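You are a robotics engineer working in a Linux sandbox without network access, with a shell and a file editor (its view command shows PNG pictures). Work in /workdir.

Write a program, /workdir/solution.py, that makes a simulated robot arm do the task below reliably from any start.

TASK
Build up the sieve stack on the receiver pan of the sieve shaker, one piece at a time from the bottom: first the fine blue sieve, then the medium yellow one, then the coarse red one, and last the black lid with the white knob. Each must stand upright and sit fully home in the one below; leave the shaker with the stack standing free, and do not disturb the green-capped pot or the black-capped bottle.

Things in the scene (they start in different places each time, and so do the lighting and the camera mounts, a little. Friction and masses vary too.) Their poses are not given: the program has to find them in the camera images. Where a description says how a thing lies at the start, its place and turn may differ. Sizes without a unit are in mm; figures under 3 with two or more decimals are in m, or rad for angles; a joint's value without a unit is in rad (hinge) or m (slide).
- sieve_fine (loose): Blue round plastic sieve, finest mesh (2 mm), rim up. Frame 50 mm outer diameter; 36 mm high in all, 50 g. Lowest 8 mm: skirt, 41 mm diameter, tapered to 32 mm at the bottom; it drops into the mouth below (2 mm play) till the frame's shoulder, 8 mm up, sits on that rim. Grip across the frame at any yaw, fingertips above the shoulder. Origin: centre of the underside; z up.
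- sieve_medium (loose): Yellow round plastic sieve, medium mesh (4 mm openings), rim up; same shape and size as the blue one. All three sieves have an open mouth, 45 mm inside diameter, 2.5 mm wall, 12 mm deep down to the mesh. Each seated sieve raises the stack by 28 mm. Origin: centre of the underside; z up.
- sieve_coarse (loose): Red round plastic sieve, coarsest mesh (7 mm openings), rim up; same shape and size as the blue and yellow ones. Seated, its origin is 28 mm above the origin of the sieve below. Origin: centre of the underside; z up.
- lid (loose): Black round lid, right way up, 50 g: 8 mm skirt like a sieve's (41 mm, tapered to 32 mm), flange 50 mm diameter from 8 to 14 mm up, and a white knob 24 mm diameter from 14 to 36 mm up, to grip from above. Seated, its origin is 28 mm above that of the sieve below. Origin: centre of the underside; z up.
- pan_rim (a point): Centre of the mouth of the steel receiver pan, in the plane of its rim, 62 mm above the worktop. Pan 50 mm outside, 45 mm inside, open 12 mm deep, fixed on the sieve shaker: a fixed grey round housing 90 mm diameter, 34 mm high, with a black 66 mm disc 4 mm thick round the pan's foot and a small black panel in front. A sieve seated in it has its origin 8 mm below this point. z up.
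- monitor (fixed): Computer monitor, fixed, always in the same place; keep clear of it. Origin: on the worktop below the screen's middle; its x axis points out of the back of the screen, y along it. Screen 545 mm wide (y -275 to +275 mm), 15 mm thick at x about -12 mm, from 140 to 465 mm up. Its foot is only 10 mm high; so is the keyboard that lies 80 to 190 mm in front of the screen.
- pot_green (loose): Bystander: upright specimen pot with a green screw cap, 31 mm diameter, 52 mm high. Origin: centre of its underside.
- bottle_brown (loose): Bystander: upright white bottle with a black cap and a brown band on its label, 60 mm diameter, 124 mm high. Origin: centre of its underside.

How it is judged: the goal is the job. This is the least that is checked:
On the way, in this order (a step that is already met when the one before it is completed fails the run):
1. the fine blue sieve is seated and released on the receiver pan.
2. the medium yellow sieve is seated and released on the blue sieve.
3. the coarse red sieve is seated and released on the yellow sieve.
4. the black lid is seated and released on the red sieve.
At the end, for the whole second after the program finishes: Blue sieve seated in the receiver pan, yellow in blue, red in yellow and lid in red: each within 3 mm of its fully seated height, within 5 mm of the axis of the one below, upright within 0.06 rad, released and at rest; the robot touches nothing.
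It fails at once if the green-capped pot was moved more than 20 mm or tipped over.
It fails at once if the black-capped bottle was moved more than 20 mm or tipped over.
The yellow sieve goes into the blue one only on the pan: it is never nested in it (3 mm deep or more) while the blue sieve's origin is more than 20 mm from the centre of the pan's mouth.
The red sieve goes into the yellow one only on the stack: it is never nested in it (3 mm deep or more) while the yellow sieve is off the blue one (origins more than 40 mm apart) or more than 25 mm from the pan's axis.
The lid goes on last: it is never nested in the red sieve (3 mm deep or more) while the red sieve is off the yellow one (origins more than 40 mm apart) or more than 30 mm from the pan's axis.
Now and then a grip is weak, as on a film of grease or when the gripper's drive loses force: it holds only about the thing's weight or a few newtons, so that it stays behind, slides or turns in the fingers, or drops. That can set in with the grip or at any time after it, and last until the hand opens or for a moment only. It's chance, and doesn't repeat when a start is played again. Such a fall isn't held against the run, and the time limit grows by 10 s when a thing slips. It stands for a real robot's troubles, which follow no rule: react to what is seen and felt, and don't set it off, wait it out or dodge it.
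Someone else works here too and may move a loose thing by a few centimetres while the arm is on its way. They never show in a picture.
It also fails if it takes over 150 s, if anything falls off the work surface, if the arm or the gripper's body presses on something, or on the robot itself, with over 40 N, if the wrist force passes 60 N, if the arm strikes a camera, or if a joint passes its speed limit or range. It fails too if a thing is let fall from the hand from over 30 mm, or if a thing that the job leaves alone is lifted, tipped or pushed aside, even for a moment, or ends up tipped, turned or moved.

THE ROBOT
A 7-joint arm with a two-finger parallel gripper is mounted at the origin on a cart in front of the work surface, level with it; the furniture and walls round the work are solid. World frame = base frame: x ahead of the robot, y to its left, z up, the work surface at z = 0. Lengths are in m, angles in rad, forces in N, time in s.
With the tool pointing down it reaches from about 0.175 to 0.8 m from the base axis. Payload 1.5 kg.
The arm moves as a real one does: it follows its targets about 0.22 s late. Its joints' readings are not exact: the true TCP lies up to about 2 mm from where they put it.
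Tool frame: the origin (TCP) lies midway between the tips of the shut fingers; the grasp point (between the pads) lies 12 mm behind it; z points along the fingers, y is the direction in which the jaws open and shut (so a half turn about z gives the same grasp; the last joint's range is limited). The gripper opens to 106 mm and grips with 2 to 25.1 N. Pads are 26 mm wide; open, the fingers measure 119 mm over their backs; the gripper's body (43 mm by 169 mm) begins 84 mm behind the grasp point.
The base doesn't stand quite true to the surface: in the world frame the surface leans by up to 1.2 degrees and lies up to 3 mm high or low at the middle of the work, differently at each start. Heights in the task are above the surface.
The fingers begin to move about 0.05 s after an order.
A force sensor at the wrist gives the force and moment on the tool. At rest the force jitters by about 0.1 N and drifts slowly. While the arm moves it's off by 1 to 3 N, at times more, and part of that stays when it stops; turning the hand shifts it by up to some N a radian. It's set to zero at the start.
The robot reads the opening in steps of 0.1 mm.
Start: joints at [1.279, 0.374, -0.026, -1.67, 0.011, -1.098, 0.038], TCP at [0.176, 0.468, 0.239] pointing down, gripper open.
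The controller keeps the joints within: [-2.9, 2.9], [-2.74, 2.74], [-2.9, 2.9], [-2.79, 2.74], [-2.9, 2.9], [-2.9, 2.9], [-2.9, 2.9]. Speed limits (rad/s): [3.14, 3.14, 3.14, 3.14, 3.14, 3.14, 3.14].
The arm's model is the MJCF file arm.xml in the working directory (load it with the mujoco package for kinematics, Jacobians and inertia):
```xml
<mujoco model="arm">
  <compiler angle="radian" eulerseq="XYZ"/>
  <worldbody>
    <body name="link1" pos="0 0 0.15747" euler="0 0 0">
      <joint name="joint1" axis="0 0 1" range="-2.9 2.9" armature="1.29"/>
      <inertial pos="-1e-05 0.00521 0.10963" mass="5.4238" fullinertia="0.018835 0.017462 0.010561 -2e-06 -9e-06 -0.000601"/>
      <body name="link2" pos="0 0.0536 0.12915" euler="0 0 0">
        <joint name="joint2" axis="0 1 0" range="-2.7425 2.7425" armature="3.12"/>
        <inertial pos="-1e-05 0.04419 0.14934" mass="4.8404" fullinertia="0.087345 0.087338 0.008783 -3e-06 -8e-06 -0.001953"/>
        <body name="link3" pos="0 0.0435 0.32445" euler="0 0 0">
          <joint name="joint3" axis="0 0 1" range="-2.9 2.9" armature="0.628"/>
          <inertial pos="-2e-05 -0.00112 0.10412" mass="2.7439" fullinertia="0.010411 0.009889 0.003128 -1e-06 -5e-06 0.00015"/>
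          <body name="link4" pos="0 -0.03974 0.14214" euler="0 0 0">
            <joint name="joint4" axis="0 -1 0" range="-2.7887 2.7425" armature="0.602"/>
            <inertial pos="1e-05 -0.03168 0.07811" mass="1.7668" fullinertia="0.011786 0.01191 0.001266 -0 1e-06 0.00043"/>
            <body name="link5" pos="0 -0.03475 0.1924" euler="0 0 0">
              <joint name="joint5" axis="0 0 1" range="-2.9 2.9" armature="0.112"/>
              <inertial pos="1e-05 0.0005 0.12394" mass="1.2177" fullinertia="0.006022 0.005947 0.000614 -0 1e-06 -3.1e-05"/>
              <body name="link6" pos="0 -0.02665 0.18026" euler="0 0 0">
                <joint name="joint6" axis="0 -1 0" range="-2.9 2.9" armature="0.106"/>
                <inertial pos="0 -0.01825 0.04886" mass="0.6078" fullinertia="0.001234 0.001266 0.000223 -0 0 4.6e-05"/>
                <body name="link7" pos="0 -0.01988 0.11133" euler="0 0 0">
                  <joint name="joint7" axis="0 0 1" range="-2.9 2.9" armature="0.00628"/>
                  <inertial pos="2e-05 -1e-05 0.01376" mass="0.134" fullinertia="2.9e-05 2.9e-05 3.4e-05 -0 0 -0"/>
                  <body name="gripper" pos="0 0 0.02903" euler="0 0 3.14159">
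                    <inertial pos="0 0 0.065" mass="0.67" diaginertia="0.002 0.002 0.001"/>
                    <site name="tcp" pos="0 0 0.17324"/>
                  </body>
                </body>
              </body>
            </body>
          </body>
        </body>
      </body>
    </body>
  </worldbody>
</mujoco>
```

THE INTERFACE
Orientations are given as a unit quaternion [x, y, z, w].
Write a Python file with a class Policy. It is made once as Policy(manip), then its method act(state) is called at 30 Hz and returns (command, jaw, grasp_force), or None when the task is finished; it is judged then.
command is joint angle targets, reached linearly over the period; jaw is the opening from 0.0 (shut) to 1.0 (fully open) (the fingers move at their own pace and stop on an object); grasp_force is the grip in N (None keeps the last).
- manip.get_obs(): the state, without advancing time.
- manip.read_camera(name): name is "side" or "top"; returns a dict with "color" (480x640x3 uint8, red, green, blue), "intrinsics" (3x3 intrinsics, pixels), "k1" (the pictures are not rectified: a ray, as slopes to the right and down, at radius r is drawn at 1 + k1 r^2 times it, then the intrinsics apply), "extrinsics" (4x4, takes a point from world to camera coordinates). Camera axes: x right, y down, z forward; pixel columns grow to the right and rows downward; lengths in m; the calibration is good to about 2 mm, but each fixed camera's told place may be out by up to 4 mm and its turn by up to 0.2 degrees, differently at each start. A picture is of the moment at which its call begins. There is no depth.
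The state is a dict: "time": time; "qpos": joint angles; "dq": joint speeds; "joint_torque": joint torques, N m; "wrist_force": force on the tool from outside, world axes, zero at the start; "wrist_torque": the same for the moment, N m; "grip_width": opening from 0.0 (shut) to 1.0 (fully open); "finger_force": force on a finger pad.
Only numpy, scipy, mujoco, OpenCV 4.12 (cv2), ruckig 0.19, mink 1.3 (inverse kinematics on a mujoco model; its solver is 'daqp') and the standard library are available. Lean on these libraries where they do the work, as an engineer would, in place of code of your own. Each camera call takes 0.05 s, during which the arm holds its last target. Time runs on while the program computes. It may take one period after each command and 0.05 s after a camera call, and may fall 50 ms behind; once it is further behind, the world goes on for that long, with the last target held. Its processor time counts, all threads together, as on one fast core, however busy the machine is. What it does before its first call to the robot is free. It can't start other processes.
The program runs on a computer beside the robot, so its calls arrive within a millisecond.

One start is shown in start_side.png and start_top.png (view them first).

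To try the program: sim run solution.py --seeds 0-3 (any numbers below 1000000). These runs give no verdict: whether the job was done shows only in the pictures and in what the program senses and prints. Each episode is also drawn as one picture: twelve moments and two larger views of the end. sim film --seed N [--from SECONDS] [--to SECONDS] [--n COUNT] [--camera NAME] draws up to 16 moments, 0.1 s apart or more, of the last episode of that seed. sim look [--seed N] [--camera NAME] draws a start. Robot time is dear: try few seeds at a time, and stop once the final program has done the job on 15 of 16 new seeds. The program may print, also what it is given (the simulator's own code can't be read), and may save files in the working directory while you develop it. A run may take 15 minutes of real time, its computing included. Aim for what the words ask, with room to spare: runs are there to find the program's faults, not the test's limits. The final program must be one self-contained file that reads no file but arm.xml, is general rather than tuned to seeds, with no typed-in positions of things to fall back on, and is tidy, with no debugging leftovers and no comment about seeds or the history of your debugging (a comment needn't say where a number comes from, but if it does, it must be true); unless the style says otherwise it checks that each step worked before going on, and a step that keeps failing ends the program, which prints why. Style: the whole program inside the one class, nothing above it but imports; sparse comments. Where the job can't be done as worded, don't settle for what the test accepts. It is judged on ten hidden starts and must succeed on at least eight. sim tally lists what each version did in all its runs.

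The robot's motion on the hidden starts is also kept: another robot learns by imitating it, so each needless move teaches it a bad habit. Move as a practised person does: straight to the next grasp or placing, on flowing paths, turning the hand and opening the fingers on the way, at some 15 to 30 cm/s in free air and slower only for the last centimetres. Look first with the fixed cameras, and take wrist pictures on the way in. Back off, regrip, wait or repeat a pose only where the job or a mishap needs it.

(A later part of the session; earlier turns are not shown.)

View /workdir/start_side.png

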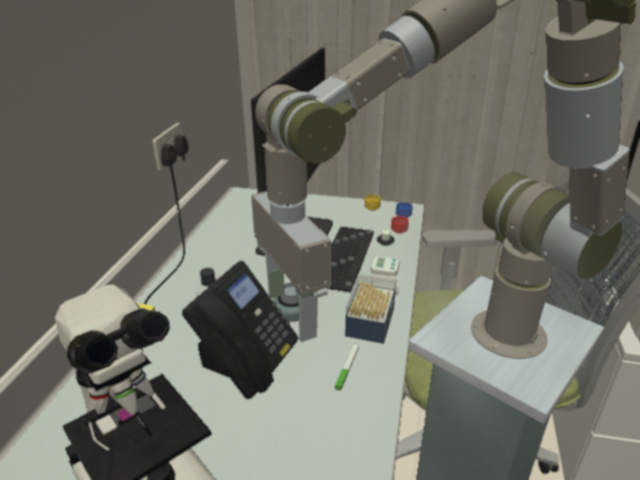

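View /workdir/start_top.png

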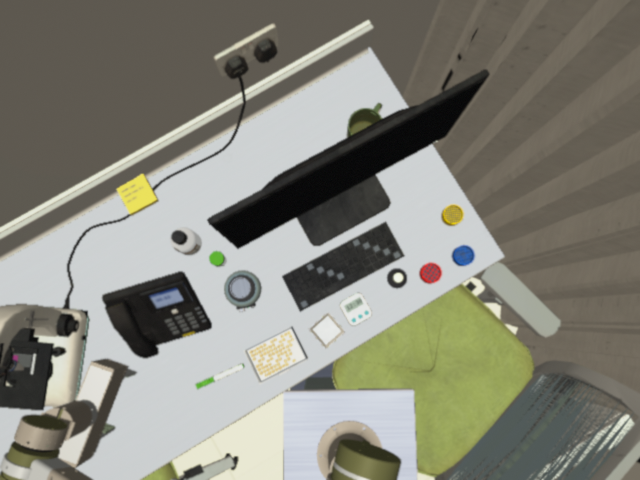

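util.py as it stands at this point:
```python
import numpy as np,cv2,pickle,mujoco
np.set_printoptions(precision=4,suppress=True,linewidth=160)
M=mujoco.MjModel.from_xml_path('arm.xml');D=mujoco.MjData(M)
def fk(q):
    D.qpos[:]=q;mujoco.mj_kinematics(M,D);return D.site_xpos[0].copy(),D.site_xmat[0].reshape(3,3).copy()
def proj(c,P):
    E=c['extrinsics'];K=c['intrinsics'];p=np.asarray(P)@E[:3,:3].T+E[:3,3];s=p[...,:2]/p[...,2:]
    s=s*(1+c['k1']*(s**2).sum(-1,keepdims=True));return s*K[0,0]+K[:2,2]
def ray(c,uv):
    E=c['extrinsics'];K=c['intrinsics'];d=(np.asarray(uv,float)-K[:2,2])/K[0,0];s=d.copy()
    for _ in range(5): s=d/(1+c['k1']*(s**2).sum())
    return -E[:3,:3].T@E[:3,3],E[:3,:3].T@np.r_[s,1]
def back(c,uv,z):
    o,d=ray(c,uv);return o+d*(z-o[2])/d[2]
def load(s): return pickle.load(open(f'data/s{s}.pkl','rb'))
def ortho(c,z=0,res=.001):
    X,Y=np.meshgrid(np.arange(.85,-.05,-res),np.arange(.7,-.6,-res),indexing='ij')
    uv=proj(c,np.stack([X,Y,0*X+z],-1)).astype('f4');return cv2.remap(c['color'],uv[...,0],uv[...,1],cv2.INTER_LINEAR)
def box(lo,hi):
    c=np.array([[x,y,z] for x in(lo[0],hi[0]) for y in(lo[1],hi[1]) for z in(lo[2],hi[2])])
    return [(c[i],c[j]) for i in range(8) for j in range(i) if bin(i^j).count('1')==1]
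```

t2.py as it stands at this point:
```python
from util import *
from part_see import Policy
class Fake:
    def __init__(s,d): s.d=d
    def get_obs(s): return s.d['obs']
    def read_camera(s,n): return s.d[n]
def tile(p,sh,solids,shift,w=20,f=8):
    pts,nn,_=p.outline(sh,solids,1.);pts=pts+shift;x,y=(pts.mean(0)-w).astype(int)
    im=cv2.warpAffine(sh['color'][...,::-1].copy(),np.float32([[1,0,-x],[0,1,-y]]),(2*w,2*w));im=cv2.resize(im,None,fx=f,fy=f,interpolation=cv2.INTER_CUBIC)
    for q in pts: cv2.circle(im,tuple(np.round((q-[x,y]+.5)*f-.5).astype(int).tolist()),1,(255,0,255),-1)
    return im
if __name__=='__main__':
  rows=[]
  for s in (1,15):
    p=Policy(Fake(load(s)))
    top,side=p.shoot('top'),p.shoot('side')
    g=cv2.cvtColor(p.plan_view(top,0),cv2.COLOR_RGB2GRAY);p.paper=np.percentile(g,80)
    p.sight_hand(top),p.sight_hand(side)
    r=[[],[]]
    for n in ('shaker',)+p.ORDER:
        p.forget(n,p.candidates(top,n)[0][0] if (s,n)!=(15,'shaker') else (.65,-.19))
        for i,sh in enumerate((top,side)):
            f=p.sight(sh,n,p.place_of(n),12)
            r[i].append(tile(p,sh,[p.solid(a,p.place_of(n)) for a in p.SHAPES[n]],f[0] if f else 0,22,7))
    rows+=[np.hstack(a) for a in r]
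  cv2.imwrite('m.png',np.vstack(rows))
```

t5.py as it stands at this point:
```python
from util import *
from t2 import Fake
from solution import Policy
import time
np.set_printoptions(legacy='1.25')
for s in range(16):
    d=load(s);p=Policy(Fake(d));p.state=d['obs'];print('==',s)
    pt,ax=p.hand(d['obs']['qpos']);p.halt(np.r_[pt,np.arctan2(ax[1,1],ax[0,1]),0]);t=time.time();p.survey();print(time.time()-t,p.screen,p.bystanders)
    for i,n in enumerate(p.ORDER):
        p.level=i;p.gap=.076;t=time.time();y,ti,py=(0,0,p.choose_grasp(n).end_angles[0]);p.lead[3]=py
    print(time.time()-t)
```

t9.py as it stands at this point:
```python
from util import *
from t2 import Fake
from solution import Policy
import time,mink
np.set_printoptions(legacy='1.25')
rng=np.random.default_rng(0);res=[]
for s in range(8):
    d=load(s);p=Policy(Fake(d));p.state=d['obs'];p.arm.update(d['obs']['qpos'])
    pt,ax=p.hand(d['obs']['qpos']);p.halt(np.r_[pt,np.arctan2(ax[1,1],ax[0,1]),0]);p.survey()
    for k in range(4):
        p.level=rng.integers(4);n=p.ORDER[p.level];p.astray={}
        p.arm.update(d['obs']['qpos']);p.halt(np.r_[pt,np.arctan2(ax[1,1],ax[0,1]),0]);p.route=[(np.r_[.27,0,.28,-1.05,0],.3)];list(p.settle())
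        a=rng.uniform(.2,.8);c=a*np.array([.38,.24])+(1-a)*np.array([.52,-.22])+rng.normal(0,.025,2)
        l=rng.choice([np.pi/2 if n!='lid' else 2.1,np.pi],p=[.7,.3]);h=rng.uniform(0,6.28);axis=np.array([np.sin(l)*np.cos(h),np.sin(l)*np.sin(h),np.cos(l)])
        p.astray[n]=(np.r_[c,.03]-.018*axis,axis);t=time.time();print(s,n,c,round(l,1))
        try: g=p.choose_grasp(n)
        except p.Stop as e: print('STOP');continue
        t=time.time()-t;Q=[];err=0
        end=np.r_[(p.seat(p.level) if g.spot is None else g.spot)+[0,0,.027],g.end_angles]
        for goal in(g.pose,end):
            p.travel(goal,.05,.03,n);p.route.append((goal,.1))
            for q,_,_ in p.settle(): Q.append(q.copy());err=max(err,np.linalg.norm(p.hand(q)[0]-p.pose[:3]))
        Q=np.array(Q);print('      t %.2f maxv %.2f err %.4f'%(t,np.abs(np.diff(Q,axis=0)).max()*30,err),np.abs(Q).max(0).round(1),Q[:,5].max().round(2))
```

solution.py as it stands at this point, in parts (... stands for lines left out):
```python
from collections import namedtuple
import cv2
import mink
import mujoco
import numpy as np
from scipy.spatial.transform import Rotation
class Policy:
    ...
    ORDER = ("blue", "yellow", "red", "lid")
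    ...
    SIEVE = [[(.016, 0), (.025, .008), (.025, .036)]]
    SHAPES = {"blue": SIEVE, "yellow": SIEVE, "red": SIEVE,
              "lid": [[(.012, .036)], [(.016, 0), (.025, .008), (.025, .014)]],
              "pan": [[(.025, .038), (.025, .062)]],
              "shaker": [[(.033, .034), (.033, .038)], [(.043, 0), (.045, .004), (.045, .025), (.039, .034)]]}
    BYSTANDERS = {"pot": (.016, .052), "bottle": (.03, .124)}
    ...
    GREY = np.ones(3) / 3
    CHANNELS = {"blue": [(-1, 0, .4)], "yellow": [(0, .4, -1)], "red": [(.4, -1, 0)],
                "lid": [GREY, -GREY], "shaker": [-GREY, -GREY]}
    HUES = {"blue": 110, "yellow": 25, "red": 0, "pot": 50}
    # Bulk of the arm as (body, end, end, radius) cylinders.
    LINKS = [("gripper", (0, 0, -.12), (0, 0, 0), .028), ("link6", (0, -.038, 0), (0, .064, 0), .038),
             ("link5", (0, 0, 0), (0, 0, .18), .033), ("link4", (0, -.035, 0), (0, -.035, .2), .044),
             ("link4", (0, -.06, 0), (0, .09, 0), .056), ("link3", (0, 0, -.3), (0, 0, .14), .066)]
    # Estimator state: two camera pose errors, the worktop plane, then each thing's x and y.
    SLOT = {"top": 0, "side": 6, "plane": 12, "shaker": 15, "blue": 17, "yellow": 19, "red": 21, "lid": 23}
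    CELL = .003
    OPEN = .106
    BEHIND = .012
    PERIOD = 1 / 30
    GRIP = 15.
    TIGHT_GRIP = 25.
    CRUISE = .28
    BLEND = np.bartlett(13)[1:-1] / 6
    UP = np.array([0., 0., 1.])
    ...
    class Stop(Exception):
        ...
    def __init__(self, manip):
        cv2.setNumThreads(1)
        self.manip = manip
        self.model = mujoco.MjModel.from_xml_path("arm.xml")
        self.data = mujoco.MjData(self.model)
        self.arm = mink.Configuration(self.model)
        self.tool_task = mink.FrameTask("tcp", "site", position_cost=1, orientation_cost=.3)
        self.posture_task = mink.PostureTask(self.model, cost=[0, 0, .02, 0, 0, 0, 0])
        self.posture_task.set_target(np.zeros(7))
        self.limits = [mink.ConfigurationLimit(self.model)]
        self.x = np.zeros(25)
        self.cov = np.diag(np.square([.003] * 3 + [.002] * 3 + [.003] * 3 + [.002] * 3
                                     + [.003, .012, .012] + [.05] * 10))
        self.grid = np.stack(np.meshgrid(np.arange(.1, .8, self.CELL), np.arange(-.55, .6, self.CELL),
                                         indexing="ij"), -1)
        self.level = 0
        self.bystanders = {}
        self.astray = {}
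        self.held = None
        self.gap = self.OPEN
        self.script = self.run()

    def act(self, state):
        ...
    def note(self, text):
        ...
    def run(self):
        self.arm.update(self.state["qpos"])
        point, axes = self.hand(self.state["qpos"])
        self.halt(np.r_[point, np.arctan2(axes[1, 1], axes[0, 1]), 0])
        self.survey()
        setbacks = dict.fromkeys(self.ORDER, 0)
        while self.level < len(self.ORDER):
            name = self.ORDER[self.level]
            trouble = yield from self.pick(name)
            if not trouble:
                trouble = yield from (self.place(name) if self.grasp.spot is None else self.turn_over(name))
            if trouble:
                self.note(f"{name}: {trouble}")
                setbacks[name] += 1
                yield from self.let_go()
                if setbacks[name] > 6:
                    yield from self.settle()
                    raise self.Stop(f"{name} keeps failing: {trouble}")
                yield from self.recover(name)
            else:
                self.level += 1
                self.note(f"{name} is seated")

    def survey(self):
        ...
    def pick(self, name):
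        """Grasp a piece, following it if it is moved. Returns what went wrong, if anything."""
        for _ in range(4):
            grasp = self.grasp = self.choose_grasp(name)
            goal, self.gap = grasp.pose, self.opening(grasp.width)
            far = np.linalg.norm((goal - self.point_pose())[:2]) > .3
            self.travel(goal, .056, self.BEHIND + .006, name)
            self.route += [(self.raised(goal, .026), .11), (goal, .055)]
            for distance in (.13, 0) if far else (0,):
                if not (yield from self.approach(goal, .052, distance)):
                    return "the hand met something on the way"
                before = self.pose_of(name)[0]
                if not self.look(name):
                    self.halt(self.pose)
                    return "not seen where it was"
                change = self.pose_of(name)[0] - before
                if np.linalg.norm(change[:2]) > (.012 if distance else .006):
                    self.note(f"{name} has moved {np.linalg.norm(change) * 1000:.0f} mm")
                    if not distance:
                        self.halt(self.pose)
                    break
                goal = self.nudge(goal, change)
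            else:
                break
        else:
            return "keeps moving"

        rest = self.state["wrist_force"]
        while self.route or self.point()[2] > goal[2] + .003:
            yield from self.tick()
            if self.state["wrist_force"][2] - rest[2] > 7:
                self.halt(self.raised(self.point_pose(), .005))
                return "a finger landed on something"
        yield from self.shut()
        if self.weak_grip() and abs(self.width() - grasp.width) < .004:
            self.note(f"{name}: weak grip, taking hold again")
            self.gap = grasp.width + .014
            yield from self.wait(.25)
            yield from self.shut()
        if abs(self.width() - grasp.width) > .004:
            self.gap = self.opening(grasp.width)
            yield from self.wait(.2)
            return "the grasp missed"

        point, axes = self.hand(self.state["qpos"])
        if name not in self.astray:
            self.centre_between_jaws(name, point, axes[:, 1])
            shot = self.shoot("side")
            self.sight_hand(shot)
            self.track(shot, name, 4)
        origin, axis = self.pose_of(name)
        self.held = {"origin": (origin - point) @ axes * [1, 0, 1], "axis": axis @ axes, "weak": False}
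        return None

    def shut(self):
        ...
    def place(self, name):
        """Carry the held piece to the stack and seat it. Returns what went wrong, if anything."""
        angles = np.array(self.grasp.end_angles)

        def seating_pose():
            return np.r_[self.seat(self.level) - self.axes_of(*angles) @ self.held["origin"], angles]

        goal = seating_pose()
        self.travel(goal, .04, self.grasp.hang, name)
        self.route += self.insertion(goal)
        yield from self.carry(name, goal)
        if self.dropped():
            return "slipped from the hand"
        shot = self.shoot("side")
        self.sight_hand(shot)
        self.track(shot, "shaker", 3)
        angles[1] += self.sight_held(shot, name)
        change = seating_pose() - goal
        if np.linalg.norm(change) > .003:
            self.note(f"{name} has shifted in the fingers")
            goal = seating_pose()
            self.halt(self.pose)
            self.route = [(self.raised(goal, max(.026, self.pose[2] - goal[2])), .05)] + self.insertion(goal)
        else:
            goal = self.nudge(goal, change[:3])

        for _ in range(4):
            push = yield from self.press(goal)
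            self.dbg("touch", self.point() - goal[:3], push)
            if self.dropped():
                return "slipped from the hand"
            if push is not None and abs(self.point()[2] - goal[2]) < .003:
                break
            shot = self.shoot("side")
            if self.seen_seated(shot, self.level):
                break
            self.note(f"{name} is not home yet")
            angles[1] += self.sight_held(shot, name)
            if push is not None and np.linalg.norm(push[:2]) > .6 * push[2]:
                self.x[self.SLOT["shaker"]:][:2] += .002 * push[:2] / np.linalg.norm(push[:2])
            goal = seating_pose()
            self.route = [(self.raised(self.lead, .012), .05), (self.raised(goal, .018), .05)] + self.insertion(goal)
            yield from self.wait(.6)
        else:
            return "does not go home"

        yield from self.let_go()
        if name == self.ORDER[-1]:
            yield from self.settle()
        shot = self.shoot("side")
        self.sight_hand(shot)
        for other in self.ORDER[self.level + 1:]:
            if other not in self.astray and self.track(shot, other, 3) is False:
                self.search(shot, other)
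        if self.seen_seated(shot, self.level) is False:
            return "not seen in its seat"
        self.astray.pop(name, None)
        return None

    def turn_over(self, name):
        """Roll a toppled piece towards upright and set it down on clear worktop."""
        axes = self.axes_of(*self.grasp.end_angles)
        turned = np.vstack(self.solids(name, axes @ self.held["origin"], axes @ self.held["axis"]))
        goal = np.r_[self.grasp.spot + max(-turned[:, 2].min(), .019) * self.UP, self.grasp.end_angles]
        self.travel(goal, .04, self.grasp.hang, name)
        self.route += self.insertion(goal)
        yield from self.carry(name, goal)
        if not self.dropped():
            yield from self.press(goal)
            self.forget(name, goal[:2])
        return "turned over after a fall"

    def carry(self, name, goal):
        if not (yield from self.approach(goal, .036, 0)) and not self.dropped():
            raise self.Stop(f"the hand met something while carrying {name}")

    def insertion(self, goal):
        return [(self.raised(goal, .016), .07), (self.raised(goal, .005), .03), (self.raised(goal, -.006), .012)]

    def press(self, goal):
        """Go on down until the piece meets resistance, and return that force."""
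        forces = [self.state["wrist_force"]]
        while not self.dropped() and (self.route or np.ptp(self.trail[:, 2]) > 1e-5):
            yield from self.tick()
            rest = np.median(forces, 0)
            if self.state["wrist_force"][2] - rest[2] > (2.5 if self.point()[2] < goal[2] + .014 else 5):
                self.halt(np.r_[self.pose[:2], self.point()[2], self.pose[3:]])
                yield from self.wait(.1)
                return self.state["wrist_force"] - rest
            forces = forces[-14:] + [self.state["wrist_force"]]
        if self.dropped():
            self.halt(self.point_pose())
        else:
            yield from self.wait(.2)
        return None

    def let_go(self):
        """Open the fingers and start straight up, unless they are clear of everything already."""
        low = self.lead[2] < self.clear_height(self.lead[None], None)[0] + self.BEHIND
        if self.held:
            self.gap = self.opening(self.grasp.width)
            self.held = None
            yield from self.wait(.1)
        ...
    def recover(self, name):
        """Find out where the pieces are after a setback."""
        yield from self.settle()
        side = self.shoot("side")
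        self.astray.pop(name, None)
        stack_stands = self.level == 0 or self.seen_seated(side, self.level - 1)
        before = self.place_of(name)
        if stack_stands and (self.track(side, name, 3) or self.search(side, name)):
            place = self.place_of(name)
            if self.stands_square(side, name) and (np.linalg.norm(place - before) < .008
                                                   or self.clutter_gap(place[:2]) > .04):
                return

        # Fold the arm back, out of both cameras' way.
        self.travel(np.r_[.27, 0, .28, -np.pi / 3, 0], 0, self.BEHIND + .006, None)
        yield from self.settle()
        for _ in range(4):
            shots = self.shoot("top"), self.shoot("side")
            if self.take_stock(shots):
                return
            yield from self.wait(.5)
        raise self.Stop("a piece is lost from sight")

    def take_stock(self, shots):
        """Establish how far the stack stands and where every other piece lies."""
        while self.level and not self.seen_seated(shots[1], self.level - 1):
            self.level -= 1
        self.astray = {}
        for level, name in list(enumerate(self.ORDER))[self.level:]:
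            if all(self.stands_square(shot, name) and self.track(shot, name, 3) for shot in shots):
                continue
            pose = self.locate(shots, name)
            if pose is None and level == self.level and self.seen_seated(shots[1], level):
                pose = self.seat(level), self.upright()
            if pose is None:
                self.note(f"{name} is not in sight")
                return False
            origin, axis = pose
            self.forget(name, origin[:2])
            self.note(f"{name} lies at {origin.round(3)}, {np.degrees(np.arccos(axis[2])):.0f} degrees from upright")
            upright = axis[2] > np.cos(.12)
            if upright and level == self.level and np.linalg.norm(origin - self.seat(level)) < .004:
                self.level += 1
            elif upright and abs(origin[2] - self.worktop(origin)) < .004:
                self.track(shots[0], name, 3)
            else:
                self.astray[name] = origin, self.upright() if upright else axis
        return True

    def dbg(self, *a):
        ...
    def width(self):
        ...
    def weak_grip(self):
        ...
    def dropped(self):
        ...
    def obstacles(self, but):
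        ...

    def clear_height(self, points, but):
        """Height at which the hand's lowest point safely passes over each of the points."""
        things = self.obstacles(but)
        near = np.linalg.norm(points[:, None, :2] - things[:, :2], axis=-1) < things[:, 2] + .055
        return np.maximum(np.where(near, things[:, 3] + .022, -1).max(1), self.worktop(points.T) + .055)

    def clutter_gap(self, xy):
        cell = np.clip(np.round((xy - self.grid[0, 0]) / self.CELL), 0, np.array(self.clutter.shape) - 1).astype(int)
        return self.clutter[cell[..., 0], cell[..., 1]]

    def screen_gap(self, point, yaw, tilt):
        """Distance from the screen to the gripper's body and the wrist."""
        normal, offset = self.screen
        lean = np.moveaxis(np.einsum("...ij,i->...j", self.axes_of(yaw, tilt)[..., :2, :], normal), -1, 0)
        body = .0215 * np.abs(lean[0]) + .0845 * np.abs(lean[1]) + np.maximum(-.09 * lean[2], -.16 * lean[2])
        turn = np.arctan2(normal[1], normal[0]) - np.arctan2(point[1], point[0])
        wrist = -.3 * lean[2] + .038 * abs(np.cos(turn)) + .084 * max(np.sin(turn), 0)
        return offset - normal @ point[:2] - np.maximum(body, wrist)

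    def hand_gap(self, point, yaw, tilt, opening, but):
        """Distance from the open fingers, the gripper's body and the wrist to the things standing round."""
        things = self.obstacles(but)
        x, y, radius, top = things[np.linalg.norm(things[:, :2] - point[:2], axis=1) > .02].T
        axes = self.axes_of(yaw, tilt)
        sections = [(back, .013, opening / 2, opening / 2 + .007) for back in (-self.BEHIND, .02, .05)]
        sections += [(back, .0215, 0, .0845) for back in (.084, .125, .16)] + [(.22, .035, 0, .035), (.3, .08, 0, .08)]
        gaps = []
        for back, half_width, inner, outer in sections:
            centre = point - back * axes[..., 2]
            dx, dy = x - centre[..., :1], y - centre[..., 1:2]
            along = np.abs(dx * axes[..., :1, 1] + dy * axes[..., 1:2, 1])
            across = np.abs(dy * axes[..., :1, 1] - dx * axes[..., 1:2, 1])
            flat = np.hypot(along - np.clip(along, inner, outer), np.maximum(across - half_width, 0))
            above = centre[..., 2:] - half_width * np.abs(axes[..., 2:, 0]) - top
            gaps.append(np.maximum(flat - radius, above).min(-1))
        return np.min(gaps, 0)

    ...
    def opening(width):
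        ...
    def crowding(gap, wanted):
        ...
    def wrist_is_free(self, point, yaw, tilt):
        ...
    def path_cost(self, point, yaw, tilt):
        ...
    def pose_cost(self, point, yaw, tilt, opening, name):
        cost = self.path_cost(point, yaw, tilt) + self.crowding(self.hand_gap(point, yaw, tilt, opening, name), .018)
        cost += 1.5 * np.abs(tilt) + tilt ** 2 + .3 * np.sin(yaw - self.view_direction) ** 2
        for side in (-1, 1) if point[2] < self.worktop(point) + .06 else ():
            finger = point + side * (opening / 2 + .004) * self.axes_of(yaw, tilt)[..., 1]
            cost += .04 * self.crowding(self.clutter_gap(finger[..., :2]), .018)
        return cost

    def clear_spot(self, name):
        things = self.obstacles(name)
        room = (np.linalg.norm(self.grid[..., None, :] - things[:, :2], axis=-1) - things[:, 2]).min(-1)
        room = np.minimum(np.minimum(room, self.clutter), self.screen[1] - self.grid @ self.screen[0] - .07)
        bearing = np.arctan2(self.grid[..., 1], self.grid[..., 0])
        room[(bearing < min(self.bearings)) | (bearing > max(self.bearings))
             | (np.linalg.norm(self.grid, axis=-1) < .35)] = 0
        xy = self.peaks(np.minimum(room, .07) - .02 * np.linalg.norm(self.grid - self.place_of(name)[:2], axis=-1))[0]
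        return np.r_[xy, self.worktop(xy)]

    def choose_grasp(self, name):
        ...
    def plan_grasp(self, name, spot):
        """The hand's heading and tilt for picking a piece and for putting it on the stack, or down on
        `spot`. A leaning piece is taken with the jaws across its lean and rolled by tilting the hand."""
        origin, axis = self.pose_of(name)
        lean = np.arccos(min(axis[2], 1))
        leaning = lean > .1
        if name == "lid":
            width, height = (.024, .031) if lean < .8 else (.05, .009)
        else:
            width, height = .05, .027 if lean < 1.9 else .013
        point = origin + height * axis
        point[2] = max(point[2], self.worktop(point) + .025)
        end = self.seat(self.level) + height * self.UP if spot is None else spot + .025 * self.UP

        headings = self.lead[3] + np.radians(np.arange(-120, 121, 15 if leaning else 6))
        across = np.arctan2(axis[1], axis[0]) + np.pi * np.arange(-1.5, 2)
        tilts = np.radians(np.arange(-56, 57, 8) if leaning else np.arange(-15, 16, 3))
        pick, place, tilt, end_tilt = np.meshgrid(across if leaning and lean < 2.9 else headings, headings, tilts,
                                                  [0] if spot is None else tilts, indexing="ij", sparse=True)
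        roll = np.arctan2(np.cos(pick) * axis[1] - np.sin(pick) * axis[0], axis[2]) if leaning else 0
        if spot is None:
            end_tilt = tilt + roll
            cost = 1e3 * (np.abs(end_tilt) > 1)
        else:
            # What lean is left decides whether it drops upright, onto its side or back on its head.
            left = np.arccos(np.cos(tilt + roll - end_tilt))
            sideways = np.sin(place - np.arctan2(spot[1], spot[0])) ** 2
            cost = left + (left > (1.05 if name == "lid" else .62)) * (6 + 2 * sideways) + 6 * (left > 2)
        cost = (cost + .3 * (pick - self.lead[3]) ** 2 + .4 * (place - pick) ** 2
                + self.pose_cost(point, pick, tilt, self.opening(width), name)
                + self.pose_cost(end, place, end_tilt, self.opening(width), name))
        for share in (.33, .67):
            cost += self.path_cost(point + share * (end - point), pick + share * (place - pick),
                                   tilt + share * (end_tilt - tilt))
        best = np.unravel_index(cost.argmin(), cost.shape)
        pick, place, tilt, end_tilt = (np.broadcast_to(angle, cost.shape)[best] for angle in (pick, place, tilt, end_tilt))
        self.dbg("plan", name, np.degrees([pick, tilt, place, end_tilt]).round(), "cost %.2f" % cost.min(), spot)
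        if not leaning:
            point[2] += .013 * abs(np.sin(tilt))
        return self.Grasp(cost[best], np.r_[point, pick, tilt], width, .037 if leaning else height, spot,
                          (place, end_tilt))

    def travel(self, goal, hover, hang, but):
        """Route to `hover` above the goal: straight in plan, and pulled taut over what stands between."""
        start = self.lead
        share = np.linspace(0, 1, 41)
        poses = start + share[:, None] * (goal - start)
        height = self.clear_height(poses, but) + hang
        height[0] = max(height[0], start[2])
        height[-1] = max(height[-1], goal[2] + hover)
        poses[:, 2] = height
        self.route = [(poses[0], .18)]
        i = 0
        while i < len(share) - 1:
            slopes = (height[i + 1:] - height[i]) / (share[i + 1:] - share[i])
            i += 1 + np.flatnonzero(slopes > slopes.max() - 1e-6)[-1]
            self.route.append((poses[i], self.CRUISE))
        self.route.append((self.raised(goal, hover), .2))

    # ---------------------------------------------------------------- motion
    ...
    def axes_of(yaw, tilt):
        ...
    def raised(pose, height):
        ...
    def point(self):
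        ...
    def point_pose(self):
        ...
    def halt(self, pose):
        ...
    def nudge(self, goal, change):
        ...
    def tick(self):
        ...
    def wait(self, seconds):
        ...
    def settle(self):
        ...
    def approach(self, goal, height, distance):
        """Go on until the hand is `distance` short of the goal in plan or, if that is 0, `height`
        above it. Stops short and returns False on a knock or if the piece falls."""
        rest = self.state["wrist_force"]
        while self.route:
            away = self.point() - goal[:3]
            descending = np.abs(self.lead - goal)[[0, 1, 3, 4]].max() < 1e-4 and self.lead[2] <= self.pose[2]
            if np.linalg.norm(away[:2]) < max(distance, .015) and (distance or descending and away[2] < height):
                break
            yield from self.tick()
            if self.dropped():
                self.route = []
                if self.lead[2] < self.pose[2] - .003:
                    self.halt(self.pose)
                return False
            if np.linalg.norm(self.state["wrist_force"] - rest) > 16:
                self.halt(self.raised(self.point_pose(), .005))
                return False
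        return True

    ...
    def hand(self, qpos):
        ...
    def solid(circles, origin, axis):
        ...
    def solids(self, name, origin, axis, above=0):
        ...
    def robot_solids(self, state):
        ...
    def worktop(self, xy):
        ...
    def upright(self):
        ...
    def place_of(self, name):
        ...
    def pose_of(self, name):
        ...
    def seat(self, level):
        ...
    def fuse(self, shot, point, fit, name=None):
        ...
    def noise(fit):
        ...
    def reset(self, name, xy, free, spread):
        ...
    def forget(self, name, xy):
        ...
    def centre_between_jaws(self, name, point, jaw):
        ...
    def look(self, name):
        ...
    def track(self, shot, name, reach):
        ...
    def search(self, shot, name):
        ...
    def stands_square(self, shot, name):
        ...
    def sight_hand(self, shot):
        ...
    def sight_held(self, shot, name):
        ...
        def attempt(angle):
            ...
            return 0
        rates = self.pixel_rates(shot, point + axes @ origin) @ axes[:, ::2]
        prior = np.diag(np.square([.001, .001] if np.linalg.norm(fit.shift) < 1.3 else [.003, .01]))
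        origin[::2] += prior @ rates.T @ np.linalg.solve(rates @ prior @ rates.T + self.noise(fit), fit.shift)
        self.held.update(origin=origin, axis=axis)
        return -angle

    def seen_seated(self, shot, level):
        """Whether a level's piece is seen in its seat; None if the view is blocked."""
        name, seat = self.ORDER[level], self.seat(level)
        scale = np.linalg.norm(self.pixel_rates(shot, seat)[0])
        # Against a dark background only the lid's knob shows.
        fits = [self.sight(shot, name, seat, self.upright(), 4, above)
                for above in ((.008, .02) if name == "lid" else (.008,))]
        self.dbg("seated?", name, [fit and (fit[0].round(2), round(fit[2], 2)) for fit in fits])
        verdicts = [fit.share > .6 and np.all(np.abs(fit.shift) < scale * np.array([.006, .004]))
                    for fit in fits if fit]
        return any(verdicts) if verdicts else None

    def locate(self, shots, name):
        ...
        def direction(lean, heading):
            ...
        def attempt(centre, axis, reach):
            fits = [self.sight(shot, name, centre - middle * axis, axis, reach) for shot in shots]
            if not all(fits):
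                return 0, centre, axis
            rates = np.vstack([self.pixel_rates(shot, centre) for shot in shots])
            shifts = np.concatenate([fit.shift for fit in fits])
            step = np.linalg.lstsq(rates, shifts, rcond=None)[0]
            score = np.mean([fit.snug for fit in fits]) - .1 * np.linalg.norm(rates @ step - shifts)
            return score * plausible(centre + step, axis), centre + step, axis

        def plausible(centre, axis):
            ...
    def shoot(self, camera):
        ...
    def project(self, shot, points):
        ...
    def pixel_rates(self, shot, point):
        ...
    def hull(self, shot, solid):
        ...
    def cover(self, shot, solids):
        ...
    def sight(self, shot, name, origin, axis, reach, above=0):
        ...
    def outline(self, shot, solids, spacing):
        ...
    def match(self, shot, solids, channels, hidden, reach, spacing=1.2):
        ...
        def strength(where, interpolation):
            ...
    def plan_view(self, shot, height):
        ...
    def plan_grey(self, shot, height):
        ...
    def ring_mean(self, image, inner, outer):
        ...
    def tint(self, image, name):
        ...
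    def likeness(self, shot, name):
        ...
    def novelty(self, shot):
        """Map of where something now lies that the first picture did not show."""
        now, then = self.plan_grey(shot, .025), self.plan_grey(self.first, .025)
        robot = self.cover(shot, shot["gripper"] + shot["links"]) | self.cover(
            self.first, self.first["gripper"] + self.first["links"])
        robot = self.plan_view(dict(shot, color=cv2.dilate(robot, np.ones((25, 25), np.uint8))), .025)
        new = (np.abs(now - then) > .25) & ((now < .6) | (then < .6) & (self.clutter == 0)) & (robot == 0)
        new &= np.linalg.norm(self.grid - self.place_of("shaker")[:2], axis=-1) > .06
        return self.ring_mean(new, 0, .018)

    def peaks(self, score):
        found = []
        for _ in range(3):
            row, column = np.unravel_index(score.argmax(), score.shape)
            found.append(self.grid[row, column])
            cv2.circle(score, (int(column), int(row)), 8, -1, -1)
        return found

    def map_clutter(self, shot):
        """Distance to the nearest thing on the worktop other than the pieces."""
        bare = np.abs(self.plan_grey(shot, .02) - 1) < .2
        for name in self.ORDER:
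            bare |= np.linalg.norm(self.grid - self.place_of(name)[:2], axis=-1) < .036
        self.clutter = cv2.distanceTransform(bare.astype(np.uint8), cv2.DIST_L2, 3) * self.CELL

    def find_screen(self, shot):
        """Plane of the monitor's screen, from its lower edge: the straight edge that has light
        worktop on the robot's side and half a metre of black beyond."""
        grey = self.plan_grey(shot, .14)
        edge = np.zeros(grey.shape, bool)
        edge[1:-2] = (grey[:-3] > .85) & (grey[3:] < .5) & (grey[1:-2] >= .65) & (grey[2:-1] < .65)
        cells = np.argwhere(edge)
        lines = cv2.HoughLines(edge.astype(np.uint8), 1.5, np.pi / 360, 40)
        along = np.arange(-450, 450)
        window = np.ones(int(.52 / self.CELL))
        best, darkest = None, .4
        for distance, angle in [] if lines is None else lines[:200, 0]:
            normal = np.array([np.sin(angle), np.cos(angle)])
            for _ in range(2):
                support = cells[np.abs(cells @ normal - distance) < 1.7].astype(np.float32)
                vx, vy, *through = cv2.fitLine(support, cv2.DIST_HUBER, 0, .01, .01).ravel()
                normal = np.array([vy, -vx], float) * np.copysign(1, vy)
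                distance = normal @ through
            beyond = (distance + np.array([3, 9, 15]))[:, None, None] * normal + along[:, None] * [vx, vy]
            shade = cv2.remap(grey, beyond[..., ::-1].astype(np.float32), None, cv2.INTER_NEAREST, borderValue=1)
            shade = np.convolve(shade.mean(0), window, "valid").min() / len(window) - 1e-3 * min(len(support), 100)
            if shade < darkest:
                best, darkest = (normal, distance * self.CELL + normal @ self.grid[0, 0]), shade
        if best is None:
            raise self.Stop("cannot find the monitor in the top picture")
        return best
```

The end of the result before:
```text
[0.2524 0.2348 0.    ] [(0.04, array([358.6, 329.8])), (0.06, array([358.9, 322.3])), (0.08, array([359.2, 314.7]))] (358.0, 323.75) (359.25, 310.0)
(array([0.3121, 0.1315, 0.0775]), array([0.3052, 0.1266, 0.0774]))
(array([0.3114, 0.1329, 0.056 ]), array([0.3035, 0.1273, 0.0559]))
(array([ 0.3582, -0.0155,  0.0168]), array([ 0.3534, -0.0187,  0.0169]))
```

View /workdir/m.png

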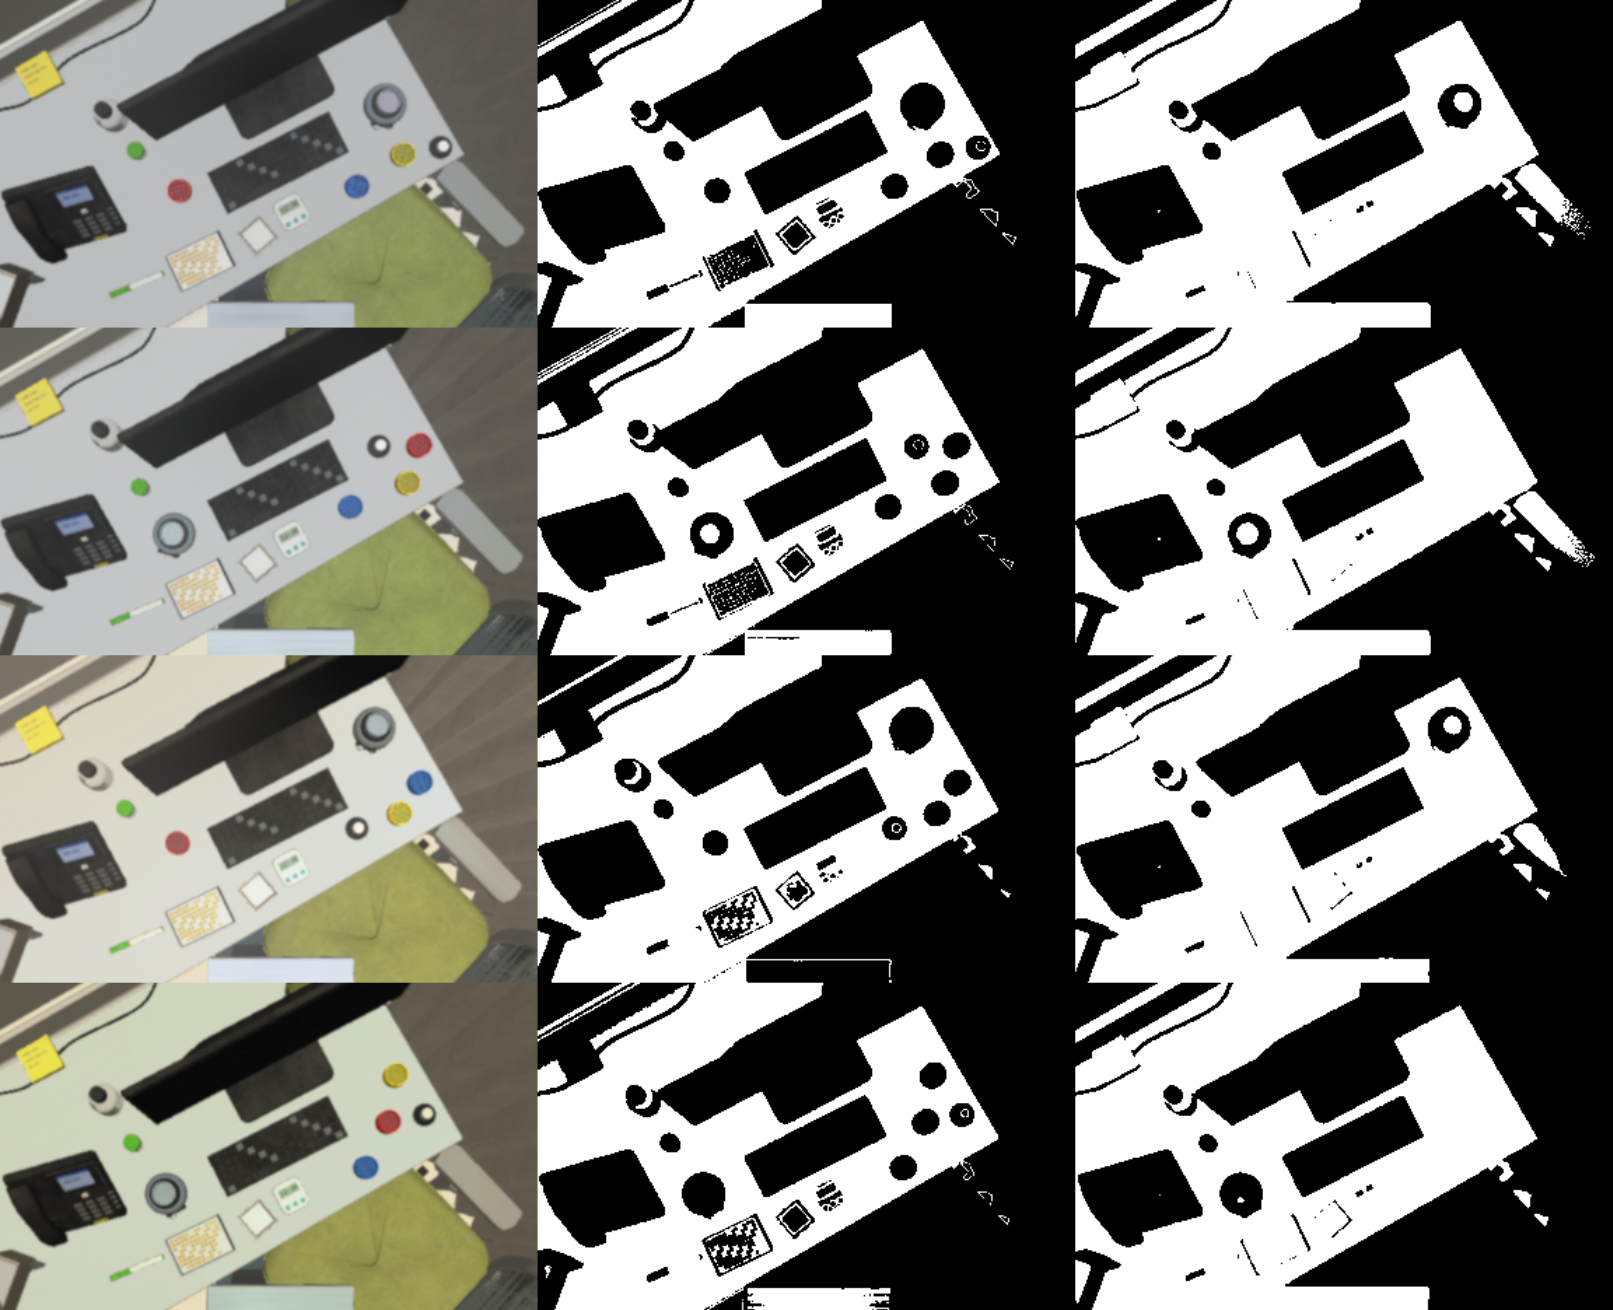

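```bash
cd /workdir; python - <<'E'
s=open('solution.py').read()
def R(a,b):
    global s
    assert a in s,a
    s=s.replace(a,b)
def between(a,b,new):
    global s
    i=s.index(a);j=s.index(b,i);s=s[:i]+new+s[j:]
between("    def map_clutter","    def find_screen",'''    def map_clutter(self, shot):
        """Distances to where the bare worktop ends, and to unknown things, which may be tall."""
        view = self.plan_view(shot, .02).astype(float)
        worktop = np.median(view[np.abs(view.mean(-1) / self.paper - 1) < .05], 0)
        covered = np.abs(view / worktop - 1).max(-1) > .12
        for name in self.ORDER:
            covered &= np.linalg.norm(self.grid - self.place_of(name)[:2], axis=-1) > .036
        covered = cv2.morphologyEx(covered.astype(np.uint8), cv2.MORPH_OPEN, np.ones((1, 2), np.uint8))
        _, patches, sizes, _ = cv2.connectedComponentsWithStats(covered)
        normal, middle = self.screen
        keyboard = patches[self.cell(middle - .135 * normal)]
        surroundings = 1 + sizes[1:, cv2.CC_STAT_AREA].argmax()
        unknown = ~np.isin(patches, (0, keyboard, surroundings)) & (sizes[patches, cv2.CC_STAT_AREA] > 3)
        for x, y, radius, _ in self.obstacles(None):
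            unknown &= np.linalg.norm(self.grid - (x, y), axis=-1) > radius + .015
        self.room, self.clutter = (cv2.distanceTransform((mask == 0).astype(np.uint8), cv2.DIST_L2, 5) * self.CELL
                                   for mask in (covered, unknown))

''')
between("    def clutter_gap","    def screen_gap",'''    def cell(self, point):
        steps = np.round((point[..., :2] - self.grid[0, 0]) / self.CELL)
        return tuple(np.moveaxis(np.clip(steps, 0, np.array(self.grid.shape[:2]) - 1).astype(int), -1, 0))

''')
R('''            shade = np.convolve(shade.mean(0), window, "valid").min() / len(window) - 1e-3 * min(len(support), 100)
            if shade < darkest:
                best, darkest = (normal, distance * self.CELL + normal @ self.grid[0, 0]), shade''','''            shade = np.convolve(shade.mean(0), window, "valid") / len(window) - 1e-3 * min(len(support), 100)
            if shade.min() < darkest:
                middle = distance * normal + along[shade.argmin() + len(window) // 2] * np.array([vx, vy])
                best, darkest = (normal, self.grid[0, 0] + self.CELL * middle), shade.min()''')
R('"""Plane of the monitor\'s screen, from its lower edge: the straight edge that has light\n        worktop','"""Normal and middle of the monitor\'s screen, from its lower edge: the straight edge that has\n        light worktop')
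R("normal, offset = self.screen","normal, middle = self.screen")
R("return offset - normal @ point[:2] -","return normal @ (middle - point[:2]) -")
R("np.minimum(np.minimum(room, self.clutter), self.screen[1] - self.grid @ self.screen[0] - .07)","np.minimum(np.minimum(room, self.room), (self.screen[1] - self.grid) @ self.screen[0] - .07)")
R("self.clutter_gap(place[:2]) > .04","self.room[self.cell(place)] > .04")
R("(self.clutter == 0)","(self.room == 0)")
R('''        for side in (-1, 1) if point[2] < self.worktop(point) + .06 else ():
            finger = point + side * (opening / 2 + .004) * self.axes_of(yaw, tilt)[..., 1]
            cost += .04 * self.crowding(self.clutter_gap(finger[..., :2]), .018)
        return cost''','''        return cost + 1.5 * np.abs(tilt) + tilt ** 2 + .3 * np.sin(yaw - self.view_direction) ** 2''')
R('''        cost += 1.5 * np.abs(tilt) + tilt ** 2 + .3 * np.sin(yaw - self.view_direction) ** 2
''','')
R('''            above = centre[..., 2:] - half_width * np.abs(axes[..., 2:, 0]) - top
            gaps.append(np.maximum(flat - radius, above).min(-1))''','''            bottom = centre[..., 2] - half_width * np.abs(axes[..., 2, 0])
            gaps.append(np.maximum(flat - radius, bottom[..., None] - top).min(-1))
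            for side in (-outer, outer):
                flat = self.clutter[self.cell(centre + side * axes[..., 1])] - half_width
                gaps.append(np.maximum(np.maximum(flat, 0), bottom - self.worktop(point) - self.CLUTTER_HEIGHT))''')
R('''        return np.maximum(np.where(near, things[:, 3] + .022, -1).max(1), self.worktop(points.T) + .055)''','''        free = np.where(self.clutter[self.cell(points)] < .05, self.CLUTTER_HEIGHT + .015, .055)
        return np.maximum(np.where(near, things[:, 3] + .022, -1).max(1), self.worktop(points.T) + free)''')
R("    CELL = .003\n","    CLUTTER_HEIGHT = .08\n    CELL = .003\n")
# leaning pieces
R('''across if leaning and lean < 2.9 else headings''','''across if .6 < lean < 2.9 else headings''')
R('''        cost = (cost + .3 * (pick''','''        askew = np.cos(pick) * axis[0] + np.sin(pick) * axis[1]
        for yaw in self.bumps:
            cost = cost + 10 * (np.abs(np.sin(pick - yaw)) < .35)
        cost = (cost + 30 * askew ** 2 + .3 * (pick''')
R('''        if not leaning:
            point[2] +=''','''        if not leaning:
            point[2] +=''')
R("        self.astray = {}\n        self.held","        self.astray = {}\n        self.bumps = []\n        self.held")
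R('''                self.halt(self.raised(self.point_pose(), .005))
                return "a finger''','''                self.halt(self.raised(self.point_pose(), .005))
                self.bumps += [goal[3]] * (name in self.astray)
                return "a finger''')
R('''                self.level += 1
                self.note(f"{name} is seated")''','''                self.level += 1
                self.bumps = []
                self.note(f"{name} is seated")''')
R('''            self.travel(goal, .056, self.BEHIND + .006, name)
            self.route += [(self.raised(goal, .026), .11), (goal, .055)]
''','''            fallen = name in self.astray
            hover = max(.056, self.clear_height(goal[None], name)[0] + .018 - goal[2]) if fallen else .056
            self.travel(goal, hover, .018, name)
            self.route += [(goal, .04)] if fallen else [(self.raised(goal, .026), .11), (goal, .055)]
''')
R("self.approach(goal, .052, distance)","self.approach(goal, hover - .004, distance)")
R("0, self.BEHIND + .006, None)","0, .018, None)")
# weak grip at lift-off
between('''        if self.weak_grip() and abs(self.width()''','''        if abs(self.width() - grasp.width) > .004''','')
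between("    def carry","    def insertion",'''    def carry(self, name, goal):
        """Lift the piece and bring it over the goal, taking hold afresh if the grip gives at lift-off."""
        start = self.lead
        for _ in range(2):
            self.travel(goal, .04, self.grasp.hang, name)
            self.route += self.insertion(goal)
            weak = 0
            for _ in range(7):
                yield from self.tick()
                weak = weak + 1 if self.weak_grip() else 0
                if weak > 3:
                    break
            else:
                break
            self.note(f"{name}: weak grip, taking hold again")
            self.halt(start)
            self.gap = self.grasp.width + .014
            yield from self.wait(.35)
            yield from self.shut()
        else:
            self.travel(goal, .04, self.grasp.hang, name)
            self.route += self.insertion(goal)
        if not (yield from self.approach(goal, .036, 0)) and not self.dropped():
            raise self.Stop(f"the hand met something while carrying {name}")

''')
between("        start = self.lead\n        for _ in range(2):","        if not (yield from self.approach(goal, .036",'''        start = self.lead
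        self.travel(goal, .04, self.grasp.hang, name)
        self.route += self.insertion(goal)
        route, weak = list(self.route), 0
        for _ in range(7):
            yield from self.tick()
            weak = weak + 1 if self.weak_grip() else 0
            if weak > 3:
                self.note(f"{name}: weak grip, taking hold again")
                self.halt(start)
                self.gap = self.grasp.width + .014
                yield from self.wait(.35)
                yield from self.shut()
                self.route = route
                break
''')
R('''        self.travel(goal, .04, self.grasp.hang, name)
        self.route += self.insertion(goal)
        yield from self.carry''','''        yield from self.carry''')
# stock taking
R('''            pose = self.locate(shots, name)
            if pose is None and level == self.level and self.seen_seated(shots[1], level):
                pose = self.seat(level), self.upright()
''','''            if level == self.level and all(self.seen_seated(shot, level, .85) for shot in shots):
                self.note(f"{name} is seated")
                self.level += 1
                continue
            pose = self.locate(shots, name)
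''')
R("np.linalg.norm(origin - self.seat(level)) < .004","np.all(np.abs(origin - self.seat(level)) < (.005, .005, .003))")
R("def seen_seated(self, shot, level):","def seen_seated(self, shot, level, share=.6):")
R("fit.share > .6 and np.all(np.abs(fit.shift) < scale","fit.share > share and np.all(np.abs(fit.shift) < scale")
R('''            return score * plausible(centre + step, axis), centre + step, axis''','''            # Upright and upside down look much alike; upright is the likelier.
            return (score - .06 * (axis[2] < -.9)) * plausible(centre + step, axis), centre + step, axis''')
open('solution.py','w').write(s)
E
python - <<'E'
from util import *
from t2 import Fake
from solution import Policy
ims=[]
for s in range(16):
    d=load(s);p=Policy(Fake(d));p.state=d['obs'];p.survey()
    v=p.plan_view(p.first,.02)[...,::-1].copy();v[p.clutter==0]=(0,0,255);v[p.cell(p.screen[1]-.135*p.screen[0])]=255
    ims.append(v[::-1,::-1])
cv2.imwrite('m.png',np.vstack([np.hstack(ims[i*4:i*4+4]) for i in range(4)]))
E
python t5.py | grep plan | awk '{printf "%s ",$NF=="None"?$(NF-1):$NF}'; python t9.py | grep -c STOP
```

View /workdir/m.png

```text
0.06 0.01 0.00 0.00 0.05 0.01 0.02 0.01 0.22 0.17 0.16 0.16 0.22 0.01 0.34 0.00 0.39 0.34 0.34 0.34 0.04 0.00 0.09 0.01 0.06 0.01 0.00 0.00 0.22 0.01 0.00 0.00 0.20 0.03 0.00 0.00 0.04 0.00 0.00 0.00 0.97 0.54 0.59 0.52 0.06 0.01 0.17 0.00 0.07 0.02 0.02 0.02 0.05 0.03 0.01 0.01 0.38 0.02 0.00 0.72 0.61 0.54 0.66 0.53 1
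```

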